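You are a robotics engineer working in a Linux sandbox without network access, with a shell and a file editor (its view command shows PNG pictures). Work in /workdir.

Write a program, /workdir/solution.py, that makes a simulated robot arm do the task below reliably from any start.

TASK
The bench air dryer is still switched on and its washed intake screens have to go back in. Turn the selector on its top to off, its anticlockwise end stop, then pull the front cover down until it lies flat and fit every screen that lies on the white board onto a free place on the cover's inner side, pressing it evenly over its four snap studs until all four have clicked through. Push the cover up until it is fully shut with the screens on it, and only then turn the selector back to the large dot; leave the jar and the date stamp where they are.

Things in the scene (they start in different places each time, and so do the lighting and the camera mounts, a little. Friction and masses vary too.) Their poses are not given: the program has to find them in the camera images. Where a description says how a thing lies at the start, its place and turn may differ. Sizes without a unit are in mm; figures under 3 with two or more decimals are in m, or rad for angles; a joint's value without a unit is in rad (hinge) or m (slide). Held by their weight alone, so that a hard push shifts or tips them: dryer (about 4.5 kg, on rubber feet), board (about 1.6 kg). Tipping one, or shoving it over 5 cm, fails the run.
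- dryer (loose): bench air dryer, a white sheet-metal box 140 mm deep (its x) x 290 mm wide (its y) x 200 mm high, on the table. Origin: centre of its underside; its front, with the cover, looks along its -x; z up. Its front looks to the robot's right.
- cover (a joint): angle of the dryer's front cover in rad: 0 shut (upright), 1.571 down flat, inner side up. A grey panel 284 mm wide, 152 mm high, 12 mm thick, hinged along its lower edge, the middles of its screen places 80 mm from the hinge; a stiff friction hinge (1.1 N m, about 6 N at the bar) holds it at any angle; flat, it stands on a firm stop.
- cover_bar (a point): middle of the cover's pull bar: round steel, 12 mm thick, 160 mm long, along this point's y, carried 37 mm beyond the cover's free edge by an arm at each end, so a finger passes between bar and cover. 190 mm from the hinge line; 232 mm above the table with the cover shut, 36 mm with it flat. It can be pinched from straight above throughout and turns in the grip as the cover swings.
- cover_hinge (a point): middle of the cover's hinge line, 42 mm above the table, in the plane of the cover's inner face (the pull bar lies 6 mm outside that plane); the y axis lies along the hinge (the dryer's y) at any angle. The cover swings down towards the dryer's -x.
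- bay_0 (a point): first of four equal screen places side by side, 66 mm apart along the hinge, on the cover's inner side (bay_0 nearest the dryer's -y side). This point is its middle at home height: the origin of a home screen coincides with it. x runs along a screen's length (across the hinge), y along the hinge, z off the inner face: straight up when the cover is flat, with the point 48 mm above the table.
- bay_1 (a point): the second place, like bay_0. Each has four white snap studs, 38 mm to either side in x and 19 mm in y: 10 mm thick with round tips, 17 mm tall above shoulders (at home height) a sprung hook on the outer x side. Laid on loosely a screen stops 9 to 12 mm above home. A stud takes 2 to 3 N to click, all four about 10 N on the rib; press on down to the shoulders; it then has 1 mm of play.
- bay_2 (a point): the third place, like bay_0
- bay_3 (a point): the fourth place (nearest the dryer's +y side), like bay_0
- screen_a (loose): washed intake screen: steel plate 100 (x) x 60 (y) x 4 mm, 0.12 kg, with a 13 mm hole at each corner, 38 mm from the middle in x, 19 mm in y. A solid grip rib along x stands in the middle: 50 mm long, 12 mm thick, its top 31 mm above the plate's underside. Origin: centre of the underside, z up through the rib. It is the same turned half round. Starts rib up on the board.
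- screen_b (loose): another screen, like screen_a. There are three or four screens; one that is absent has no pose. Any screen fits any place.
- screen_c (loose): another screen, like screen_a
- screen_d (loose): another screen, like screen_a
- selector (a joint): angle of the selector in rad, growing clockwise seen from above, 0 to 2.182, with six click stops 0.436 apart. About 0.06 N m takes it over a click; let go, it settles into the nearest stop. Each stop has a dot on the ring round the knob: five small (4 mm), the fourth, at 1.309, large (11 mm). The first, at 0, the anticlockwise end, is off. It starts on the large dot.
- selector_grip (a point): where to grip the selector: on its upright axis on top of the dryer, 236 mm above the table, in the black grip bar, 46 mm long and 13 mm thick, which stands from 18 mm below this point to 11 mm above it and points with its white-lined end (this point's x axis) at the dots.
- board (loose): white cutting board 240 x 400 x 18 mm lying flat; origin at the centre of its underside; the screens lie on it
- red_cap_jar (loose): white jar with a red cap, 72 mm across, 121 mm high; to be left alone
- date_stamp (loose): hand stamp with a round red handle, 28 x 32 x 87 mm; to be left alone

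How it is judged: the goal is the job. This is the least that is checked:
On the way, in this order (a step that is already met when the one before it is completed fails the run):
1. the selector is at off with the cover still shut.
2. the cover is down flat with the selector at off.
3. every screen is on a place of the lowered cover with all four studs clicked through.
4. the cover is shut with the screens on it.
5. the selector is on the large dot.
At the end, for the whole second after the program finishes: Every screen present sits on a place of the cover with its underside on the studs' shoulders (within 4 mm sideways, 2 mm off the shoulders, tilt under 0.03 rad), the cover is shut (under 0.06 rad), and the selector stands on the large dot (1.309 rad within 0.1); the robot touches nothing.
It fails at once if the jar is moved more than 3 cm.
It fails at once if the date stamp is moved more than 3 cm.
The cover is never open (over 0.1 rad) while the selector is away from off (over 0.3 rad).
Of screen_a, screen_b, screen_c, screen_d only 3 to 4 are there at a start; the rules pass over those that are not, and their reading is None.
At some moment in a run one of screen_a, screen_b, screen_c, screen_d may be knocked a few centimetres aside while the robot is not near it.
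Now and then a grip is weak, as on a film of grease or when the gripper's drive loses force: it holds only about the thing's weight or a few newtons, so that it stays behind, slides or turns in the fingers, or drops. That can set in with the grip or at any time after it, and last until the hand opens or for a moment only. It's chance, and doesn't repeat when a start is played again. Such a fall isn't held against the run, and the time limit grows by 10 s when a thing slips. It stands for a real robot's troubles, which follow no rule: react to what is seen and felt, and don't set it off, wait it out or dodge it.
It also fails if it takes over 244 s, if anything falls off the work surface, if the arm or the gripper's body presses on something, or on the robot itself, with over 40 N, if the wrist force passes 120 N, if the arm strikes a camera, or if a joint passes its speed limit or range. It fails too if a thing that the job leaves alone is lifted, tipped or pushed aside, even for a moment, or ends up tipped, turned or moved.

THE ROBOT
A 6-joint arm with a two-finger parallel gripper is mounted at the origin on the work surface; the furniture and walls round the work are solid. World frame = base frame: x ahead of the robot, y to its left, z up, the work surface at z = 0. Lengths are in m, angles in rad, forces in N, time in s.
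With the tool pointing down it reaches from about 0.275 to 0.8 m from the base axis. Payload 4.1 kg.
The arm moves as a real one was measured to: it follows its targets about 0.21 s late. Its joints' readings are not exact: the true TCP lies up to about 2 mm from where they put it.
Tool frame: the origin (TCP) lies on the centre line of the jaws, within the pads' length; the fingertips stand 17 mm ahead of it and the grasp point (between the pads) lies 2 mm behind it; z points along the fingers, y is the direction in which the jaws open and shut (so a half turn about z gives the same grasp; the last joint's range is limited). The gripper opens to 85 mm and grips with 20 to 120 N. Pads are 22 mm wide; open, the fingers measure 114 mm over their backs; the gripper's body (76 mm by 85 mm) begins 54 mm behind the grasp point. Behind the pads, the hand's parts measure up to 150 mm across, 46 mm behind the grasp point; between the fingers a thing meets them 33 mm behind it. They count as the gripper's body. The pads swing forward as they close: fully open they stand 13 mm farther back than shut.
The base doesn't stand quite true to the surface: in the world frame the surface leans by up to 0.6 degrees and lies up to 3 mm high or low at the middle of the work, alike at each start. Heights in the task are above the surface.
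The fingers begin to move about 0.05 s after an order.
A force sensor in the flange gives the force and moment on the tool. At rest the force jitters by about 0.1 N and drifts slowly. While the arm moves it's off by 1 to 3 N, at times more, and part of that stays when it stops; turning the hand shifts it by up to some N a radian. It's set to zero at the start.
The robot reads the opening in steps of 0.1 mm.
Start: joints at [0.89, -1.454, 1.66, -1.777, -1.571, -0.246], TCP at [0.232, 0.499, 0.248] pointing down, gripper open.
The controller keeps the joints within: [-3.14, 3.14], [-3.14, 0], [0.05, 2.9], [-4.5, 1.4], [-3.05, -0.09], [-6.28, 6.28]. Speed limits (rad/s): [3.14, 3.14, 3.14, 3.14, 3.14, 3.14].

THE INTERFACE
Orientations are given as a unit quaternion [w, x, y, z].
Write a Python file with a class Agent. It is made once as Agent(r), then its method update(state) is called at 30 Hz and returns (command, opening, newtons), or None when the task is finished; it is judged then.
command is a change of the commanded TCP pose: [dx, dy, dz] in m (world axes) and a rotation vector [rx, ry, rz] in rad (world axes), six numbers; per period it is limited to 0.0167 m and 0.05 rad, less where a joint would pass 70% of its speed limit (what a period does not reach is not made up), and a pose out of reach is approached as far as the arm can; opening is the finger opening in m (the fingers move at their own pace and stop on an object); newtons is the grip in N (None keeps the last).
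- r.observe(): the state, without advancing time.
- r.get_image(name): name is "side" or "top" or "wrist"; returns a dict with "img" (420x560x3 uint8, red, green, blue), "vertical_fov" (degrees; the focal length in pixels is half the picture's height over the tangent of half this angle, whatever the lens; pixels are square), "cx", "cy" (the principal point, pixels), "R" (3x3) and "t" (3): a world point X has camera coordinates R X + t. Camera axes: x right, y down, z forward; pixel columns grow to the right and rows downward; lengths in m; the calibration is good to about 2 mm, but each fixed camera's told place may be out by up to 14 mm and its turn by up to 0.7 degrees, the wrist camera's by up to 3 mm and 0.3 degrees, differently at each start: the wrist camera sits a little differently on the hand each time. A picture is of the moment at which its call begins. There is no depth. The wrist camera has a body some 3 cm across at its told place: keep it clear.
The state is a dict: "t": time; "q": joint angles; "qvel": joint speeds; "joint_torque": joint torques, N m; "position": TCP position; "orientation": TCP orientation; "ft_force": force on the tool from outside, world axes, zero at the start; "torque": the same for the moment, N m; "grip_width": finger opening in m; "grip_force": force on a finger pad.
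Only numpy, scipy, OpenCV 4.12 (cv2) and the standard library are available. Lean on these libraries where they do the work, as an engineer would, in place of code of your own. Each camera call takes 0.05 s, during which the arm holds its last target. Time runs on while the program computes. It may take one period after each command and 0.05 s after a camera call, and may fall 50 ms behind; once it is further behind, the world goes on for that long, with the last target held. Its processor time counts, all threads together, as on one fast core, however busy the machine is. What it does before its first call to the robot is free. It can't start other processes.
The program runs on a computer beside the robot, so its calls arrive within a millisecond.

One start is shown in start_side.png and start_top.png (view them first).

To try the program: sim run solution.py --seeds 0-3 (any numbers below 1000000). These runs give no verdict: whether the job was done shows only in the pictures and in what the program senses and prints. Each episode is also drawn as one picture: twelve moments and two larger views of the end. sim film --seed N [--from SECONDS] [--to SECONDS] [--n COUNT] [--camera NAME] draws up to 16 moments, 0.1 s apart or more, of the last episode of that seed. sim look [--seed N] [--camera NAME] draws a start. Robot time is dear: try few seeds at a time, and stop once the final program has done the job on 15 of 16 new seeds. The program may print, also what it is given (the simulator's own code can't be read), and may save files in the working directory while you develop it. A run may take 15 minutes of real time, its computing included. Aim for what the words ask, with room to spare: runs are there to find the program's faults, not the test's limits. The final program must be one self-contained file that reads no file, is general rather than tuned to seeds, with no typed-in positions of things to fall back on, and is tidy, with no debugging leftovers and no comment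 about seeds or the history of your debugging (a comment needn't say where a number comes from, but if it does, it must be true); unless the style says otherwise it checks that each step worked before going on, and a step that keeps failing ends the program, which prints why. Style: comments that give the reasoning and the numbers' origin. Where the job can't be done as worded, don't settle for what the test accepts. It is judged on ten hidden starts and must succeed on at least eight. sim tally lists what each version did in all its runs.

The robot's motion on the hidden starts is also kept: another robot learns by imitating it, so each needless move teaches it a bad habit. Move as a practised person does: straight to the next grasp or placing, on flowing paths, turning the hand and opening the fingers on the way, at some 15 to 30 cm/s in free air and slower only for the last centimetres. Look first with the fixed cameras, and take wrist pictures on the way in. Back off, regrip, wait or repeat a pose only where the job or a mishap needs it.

View /workdir/start_side.png

View /workdir/start_top.png

```bash
cd /workdir; ls -la; sim --help; sim run --help; sim look --help; sim film --help; nproc; python3 -c "import scipy,cv2,numpy;print(scipy.__version__,cv2.__version__,numpy.__version__)"
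```

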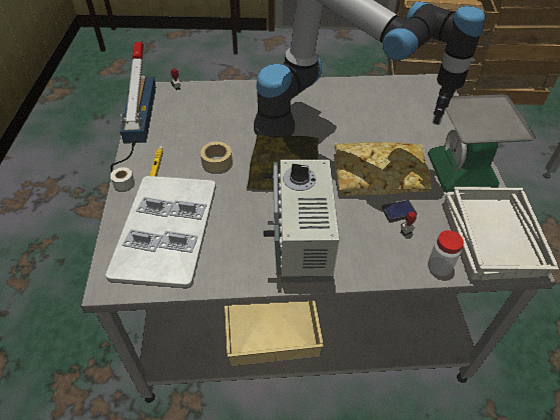

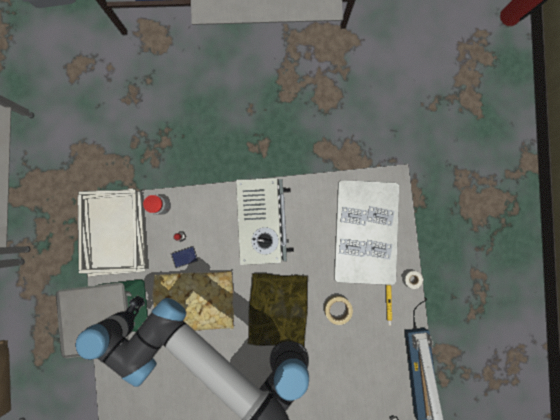

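```text
total 748
drwxr-xr-x  3 agent agent   4096 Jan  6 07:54 .
drwxr-xr-x 23 root  root    4096 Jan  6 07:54 ..
drwxr-xr-x  2 agent agent   4096 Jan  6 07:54 pics
-rw-r--r--  1 agent agent 425459 Jan  1  1970 start_side.png
-rw-r--r--  1 agent agent 327551 Jan  1  1970 start_top.png
usage: sim [-h] {run,look,film,tally} ...

positional arguments:
  {run,look,film,tally}

options:
  -h, --help            show this help message and exit
usage: sim run [-h] [--seeds SEEDS] [--film] program

positional arguments:
  program

options:
  -h, --help     show this help message and exit
  --seeds SEEDS
  --film
usage: sim look [-h] [--seed SEED] [--camera CAMERA]

options:
  -h, --help       show this help message and exit
  --seed SEED
  --camera CAMERA
usage: sim film [-h] [--seed SEED] [--from START] [--to STOP] [--n N]
                [--camera CAMERA]

options:
  -h, --help       show this help message and exit
  --seed SEED
  --from START
  --to STOP
  --n N
  --camera CAMERA
4
1.16.1 4.12.0 2.3.5
```

```bash
cd /workdir; mkdir -p d; cat > probe.py <<'E'
import pickle,os,time,numpy as np
class Agent:
    def __init__(s,r):
        s.r=r
    def update(s,st):
        d={n:s.r.get_image(n) for n in ("side","top","wrist")}
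        d['st']=st
        k=len([f for f in os.listdir('/workdir/d') if f.startswith('p')])
        pickle.dump(d,open('/workdir/d/p%d_%d.pkl'%(k,os.getpid()),'wb'))
        print(k,st)
        for n in ("side","top","wrist"):
            c=d[n];print(n,c['vertical_fov'],c['cx'],c['cy'],-np.array(c['R']).T@c['t'],np.round(c['R'],3).tolist(), c.keys())
        return None
E
sim run probe.py --seeds 0-1; ls d pics; sim tally
```

```text
seed 0: ran (1.45 s)
  peaks (forces smoothed over 0.04 s; joint_speed as a share of its limit): {'wrist_N': 0.02, 'joint_speed': 0.0}
  printed:
    0 {'t': 0.0, 'q': array([ 0.889884, -1.453512,  1.660032, -1.777296, -1.5708  , -0.246144]), 'qvel': array([ 0.00065677, -0.00041894, -0.00179979, -0.00036066, -0.00130566,
           -0.00013731]), 'joint_torque': array([-1.32770216e-01, -2.76967541e+01, -2.27186886e+01, -2.56880203e+00,
           -1.00937302e-02,  1.49795335e-02]), 'position': array([0.23165721, 0.49880118, 0.24829665]), 'orientation': array([ 4.95738490e-06,  8.42971023e-01,  5.37958970e-01, -9.06046862e-06]), 'ft_force': array([0., 0., 0.]), 'torque': array([-5.05591664e-05, -7.11383624e-04,  4.30323352e-04]), 'grip_force': 0.0, 'grip_width': 0.085405}
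    side 46.75739073249444 279.18104223955163 209.34804523516124 [1.40577473 0.05890507 1.1283461 ] [[-0.024, 1.0, -0.012], [0.742, 0.01, -0.671], [-0.67, -0.025, -0.742]] dict_keys(['img', 'vertical_fov', 'cx', 'cy', 'R', 't'])
    top 58.05406933056993 282.5554305596489 213.42378022493162 [0.50295064 0.06454592 1.46902971] [[-0.003, -1.0, 0.006], [-0.999, 0.003, -0.041], [0.041, -0.006, -0.999]] dict_keys(['img', 'vertical_fov', 'cx', 'cy', 'R', 't'])
    wrist 60.149818080263 278.7339418948062 208.5549122647226 [0.27446627 0.56701269 0.37453242] [[0.907, -0.421, -0.0], [-0.399, -0.862, 0.313], [-0.132, -0.284, -0.95]] dict_keys(['img', 'vertical_fov', 'cx', 'cy', 'R', 't'])
seed 1: ran (1.45 s)
  peaks (forces smoothed over 0.04 s; joint_speed as a share of its limit): {'wrist_N': 0.02, 'joint_speed': 0.0}
  printed:
    1 {'t': 0.0, 'q': array([ 0.889908, -1.453488,  1.660008, -1.777308, -1.5708  , -0.246096]), 'qvel': array([-0.00041171,  0.00033427, -0.0015719 ,  0.0002181 ,  0.00166759,
            0.00121087]), 'joint_torque': array([ -0.12465849, -27.74580561, -22.70017486,  -2.56324688,
             0.0312418 ,   0.03485104]), 'position': array([0.23165356, 0.498817  , 0.24829666]), 'orientation': array([ 3.05945969e-06,  8.42977479e-01,  5.37948855e-01, -3.36848536e-06]), 'ft_force': array([0., 0., 0.]), 'torque': array([0.00824534, 0.00549658, 0.00310694]), 'grip_force': 0.0, 'grip_width': 0.085405}
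    side 46.75739073249444 279.18104223955163 209.34804523516124 [1.4237227  0.06319961 1.15238077] [[-0.035, 0.999, -0.014], [0.75, 0.017, -0.662], [-0.661, -0.034, -0.75]] dict_keys(['img', 'vertical_fov', 'cx', 'cy', 'R', 't'])
    top 58.05406933056993 282.5554305596489 213.42378022493162 [0.49276891 0.05681499 1.458297  ] [[-0.019, -1.0, 0.007], [-1.0, 0.019, -0.017], [0.017, -0.007, -1.0]] dict_keys(['img', 'vertical_fov', 'cx', 'cy', 'R', 't'])
    wrist 60.149818080263 278.7339418948062 208.5549122647226 [0.27446784 0.56701171 0.37453181] [[0.907, -0.421, -0.0], [-0.399, -0.862, 0.313], [-0.132, -0.284, -0.95]] dict_keys(['img', 'vertical_fov', 'cx', 'cy', 'R', 't'])
2 run
d:
p0_893.pkl
p1_894.pkl

pics:
version 1, probe.py: 2 runs, on seeds 0-1; peak wrist force 0 N, highest fall 0 mm, largest shift of a thing to be left alone 0 mm
The program as it stands hasn't run.
```

```bash
cd /workdir; sim run probe.py --seeds 2-11 | grep -E "side|top"|cut -c1-130; ls pics d; cat > v.py <<'E'
import pickle,glob,cv2,numpy as np
def load(k): return pickle.load(open(glob.glob('/workdir/d/p%d_*'%k)[0],'rb'))
if __name__=="__main__":
  for n in('top','side'):
    ims=[load(k)[n]['img'][:,:,::-1] for k in range(12)]
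    cv2.imwrite(f'd/{n}.png',np.vstack([np.hstack(ims[i:i+3]) for i in range(0,12,3)]))
  cv2.imwrite('d/w.png',load(0)['wrist']['img'][:,:,::-1])
E
python3 v.py
```

View /workdir/d/top.png

View /workdir/d/side.png

View /workdir/d/w.png

```text
    side 46.75739073249444 279.18104223955163 209.34804523516124 [1.43099417 0.0630557  1.14884049] [[0.005, 1.0, -0.012], [0.755,
    top 58.05406933056993 282.5554305596489 213.42378022493162 [0.48627778 0.04567594 1.49620578] [[-0.031, -1.0, -0.001], [-0.999
    side 46.75739073249444 279.18104223955163 209.34804523516124 [1.40532093 0.0641609  1.14707969] [[-0.016, 1.0, 0.001], [0.763,
    top 58.05406933056993 282.5554305596489 213.42378022493162 [0.50055694 0.04570982 1.48935018] [[-0.012, -1.0, 0.007], [-1.0, 0
    side 46.75739073249444 279.18104223955163 209.34804523516124 [1.41237504 0.06172019 1.15324151] [[-0.073, 0.997, 0.017], [0.74
    top 58.05406933056993 282.5554305596489 213.42378022493162 [0.49655874 0.05382169 1.45139229] [[-0.038, -0.999, 0.011], [-0.99
    side 46.75739073249444 279.18104223955163 209.34804523516124 [1.43022009 0.05216742 1.14272292] [[0.015, 1.0, -0.014], [0.743,
    top 58.05406933056993 282.5554305596489 213.42378022493162 [0.47368291 0.05273779 1.48389338] [[-0.025, -1.0, 0.008], [-0.998,
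    side 46.75739073249444 279.18104223955163 209.34804523516124 [1.40552018 0.0615225  1.15885428] [[0.011, 1.0, -0.004], [0.764,
    top 58.05406933056993 282.5554305596489 213.42378022493162 [0.47796481 0.03604829 1.49058213] [[0.027, -1.0, 0.006], [-0.999, 
    side 46.75739073249444 279.18104223955163 209.34804523516124 [1.40561134 0.04434103 1.12756677] [[-0.025, 1.0, 0.01], [0.744, 
    top 58.05406933056993 282.5554305596489 213.42378022493162 [0.49207042 0.06150583 1.4570674 ] [[-0.012, -0.999, 0.033], [-0.99
    side 46.75739073249444 279.18104223955163 209.34804523516124 [1.43218352 0.06270459 1.15077661] [[-0.015, 1.0, -0.023], [0.755
    top 58.05406933056993 282.5554305596489 213.42378022493162 [0.47237602 0.05537256 1.48359531] [[-0.032, -0.999, 0.019], [-0.99
    side 46.75739073249444 279.18104223955163 209.34804523516124 [1.42308831 0.04176109 1.13260126] [[-0.013, 1.0, 0.017], [0.75, 
    top 58.05406933056993 282.5554305596489 213.42378022493162 [0.47636276 0.05242583 1.48621498] [[0.007, -1.0, -0.007], [-0.998,
    side 46.75739073249444 279.18104223955163 209.34804523516124 [1.41976016 0.08607044 1.13326232] [[-0.056, 0.998, 0.022], [0.73
    top 58.05406933056993 282.5554305596489 213.42378022493162 [0.48693974 0.04427936 1.49039816] [[-0.031, -0.999, 0.013], [-0.99
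    side 46.75739073249444 279.18104223955163 209.34804523516124 [1.41396008 0.05552889 1.14207961] [[-0.02, 1.0, 0.008], [0.747, 
    top 58.05406933056993 282.5554305596489 213.42378022493162 [0.47009488 0.0509625  1.4596702 ] [[0.012, -1.0, 0.006], [-0.998, 
d:
p0_893.pkl
p10_983.pkl
p11_1012.pkl
p1_894.pkl
p2_942.pkl
p3_938.pkl
p4_941.pkl
p5_939.pkl
p6_972.pkl
p7_975.pkl
p8_986.pkl
p9_1004.pkl

pics:
```

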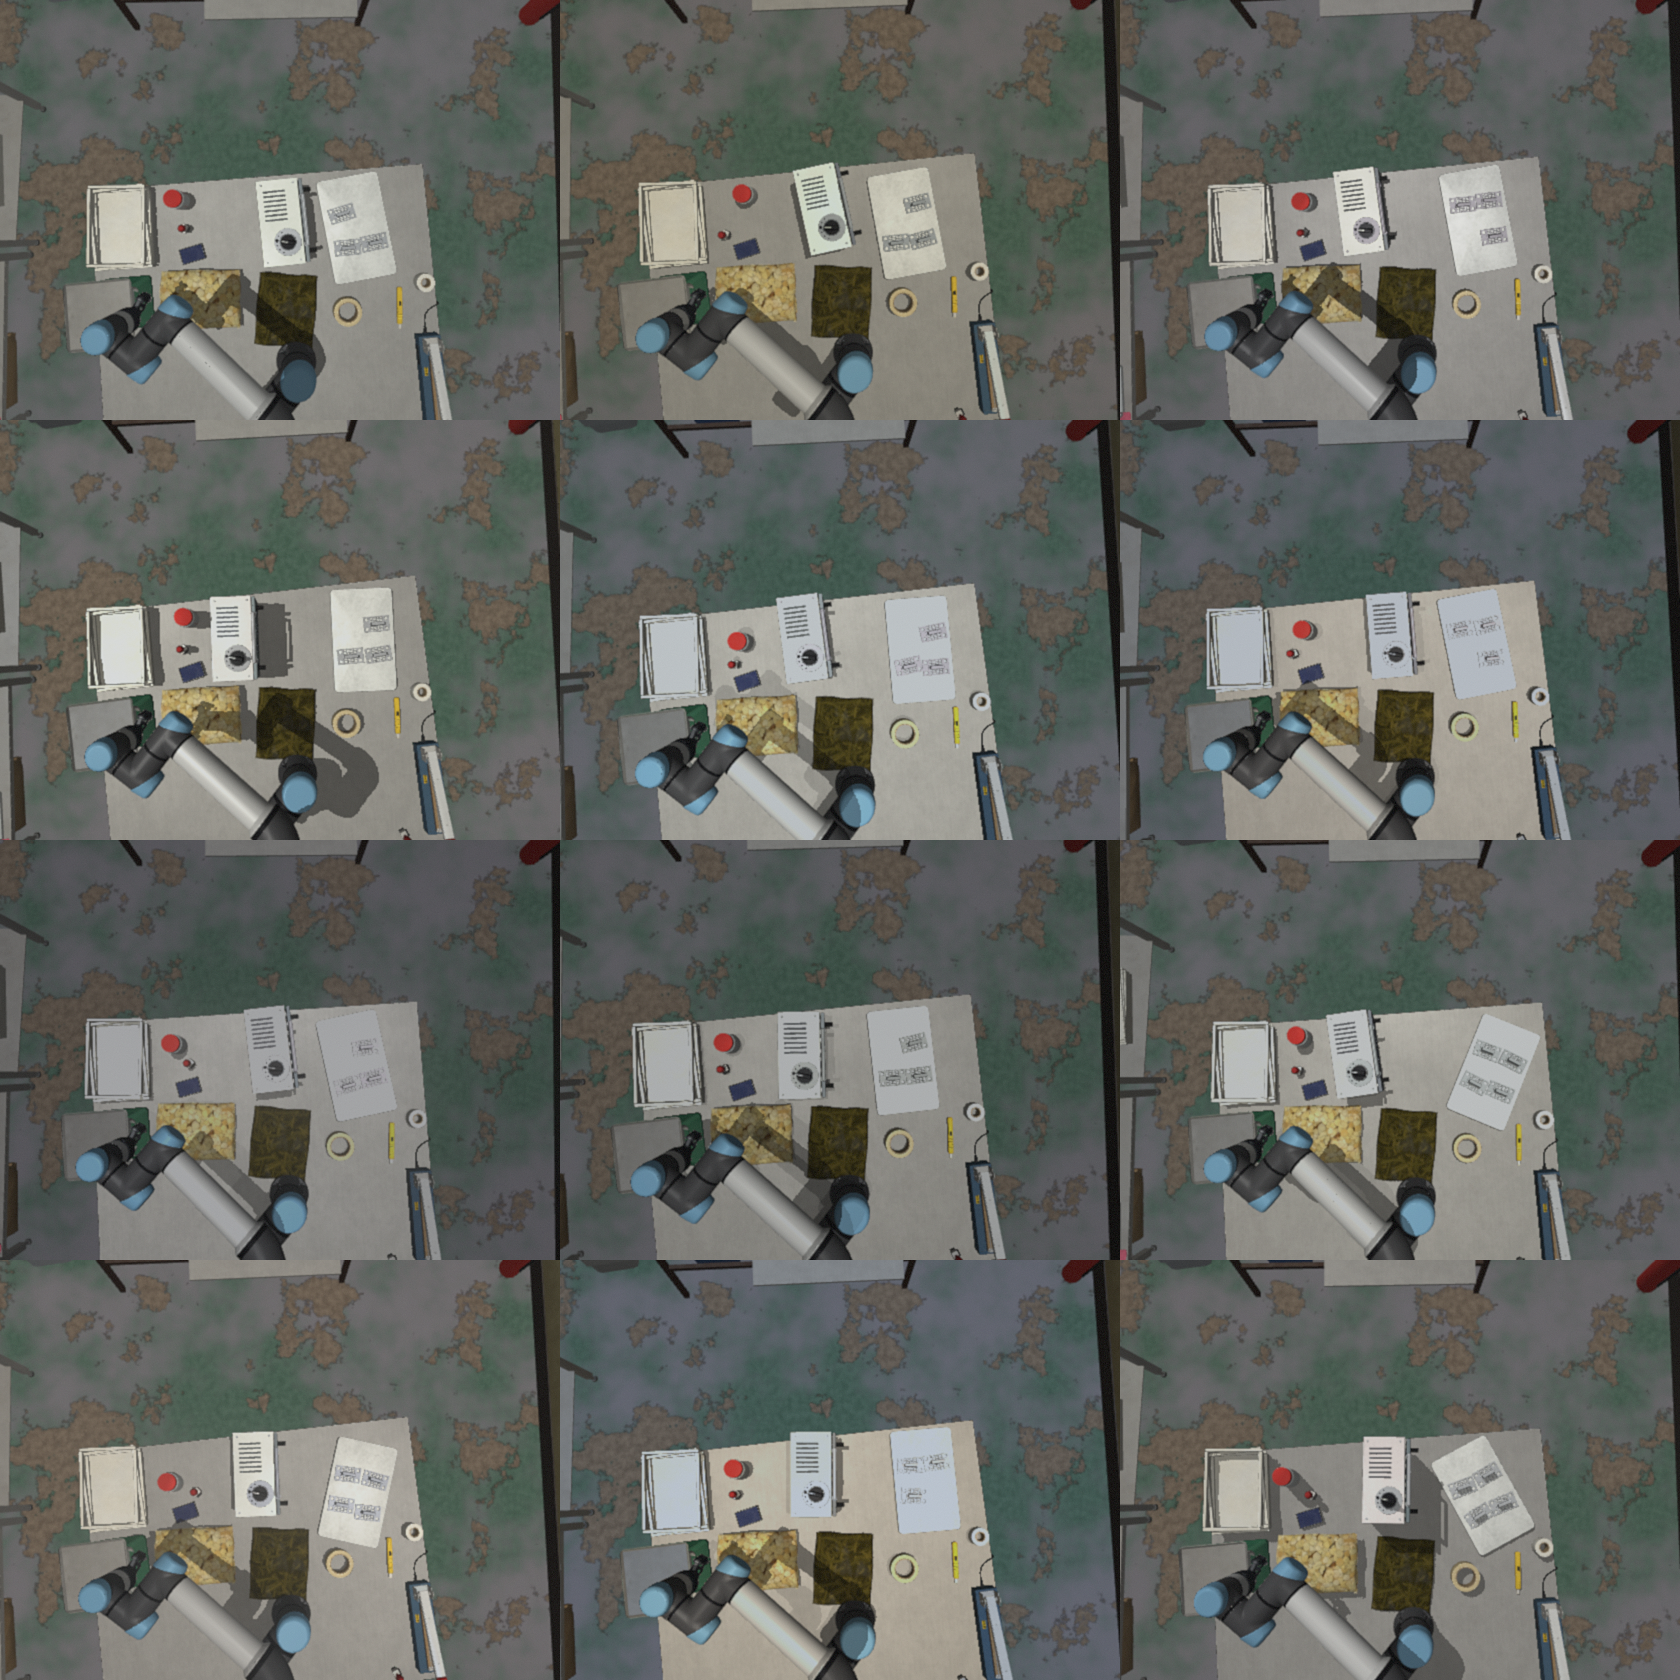

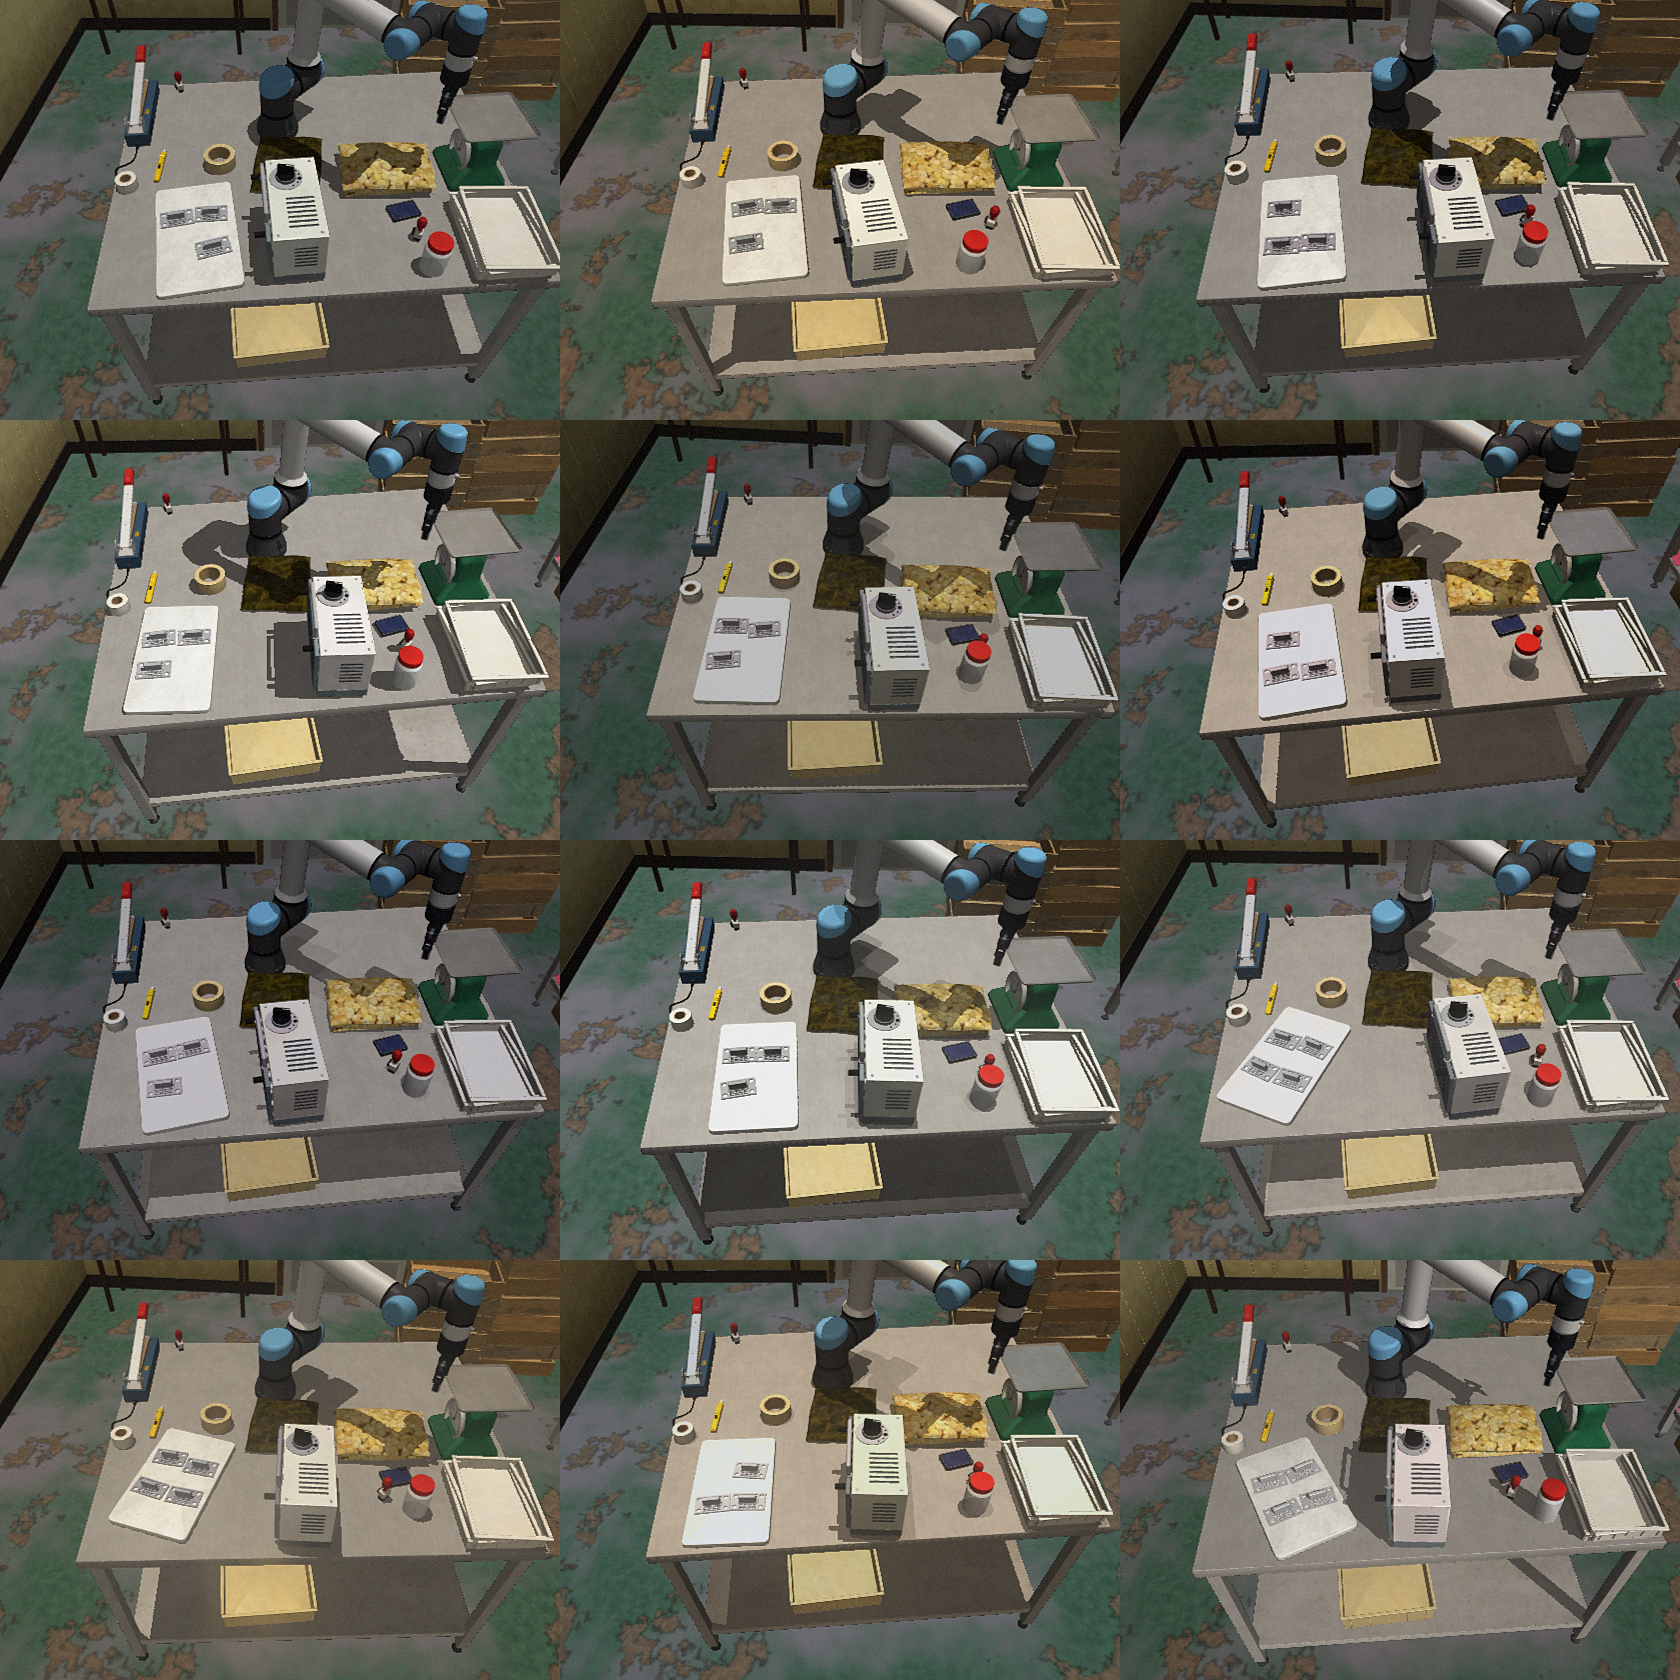

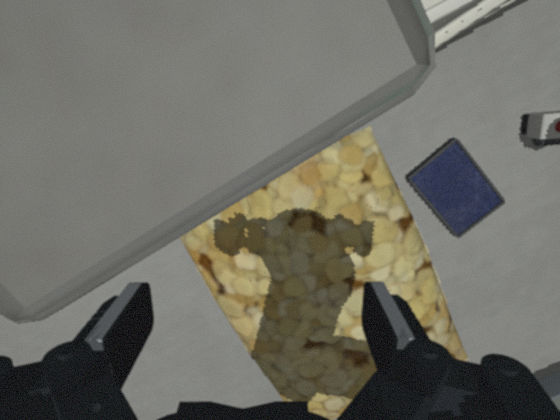

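```bash
cd /workdir; cat >> v.py <<'E'
def K(c):
    f=210/np.tan(np.radians(c['vertical_fov'])/2); return f
def proj(c,X):
    Y=X@np.array(c['R']).T+c['t']; return Y[...,:2]/Y[...,2:]*K(c)+[c['cx'],c['cy']]
def ortho(c,z,x0,x1,y0,y1,s):
    xs=np.arange(x1,x0,-s);ys=np.arange(y1,y0,-s)
    X=np.stack([*np.meshgrid(xs,ys,indexing='ij'),np.full((len(xs),len(ys)),z)],-1)
    p=proj(c,X).astype(np.float32)
    return cv2.remap(c['img'],p[...,0],p[...,1],cv2.INTER_CUBIC)[:,:,::-1].copy()
E
python3 -c "
from v import *
rows=[]
for k in (0,11,6):
  d=load(k)
  rows.append(np.hstack([ortho(d[n],z,.25,.75,-.5,.3,.001) for n,z in (('top',.2),('side',.022))]))
cv2.imwrite('d/o.png',np.vstack(rows))
"
```

View /workdir/d/o.png

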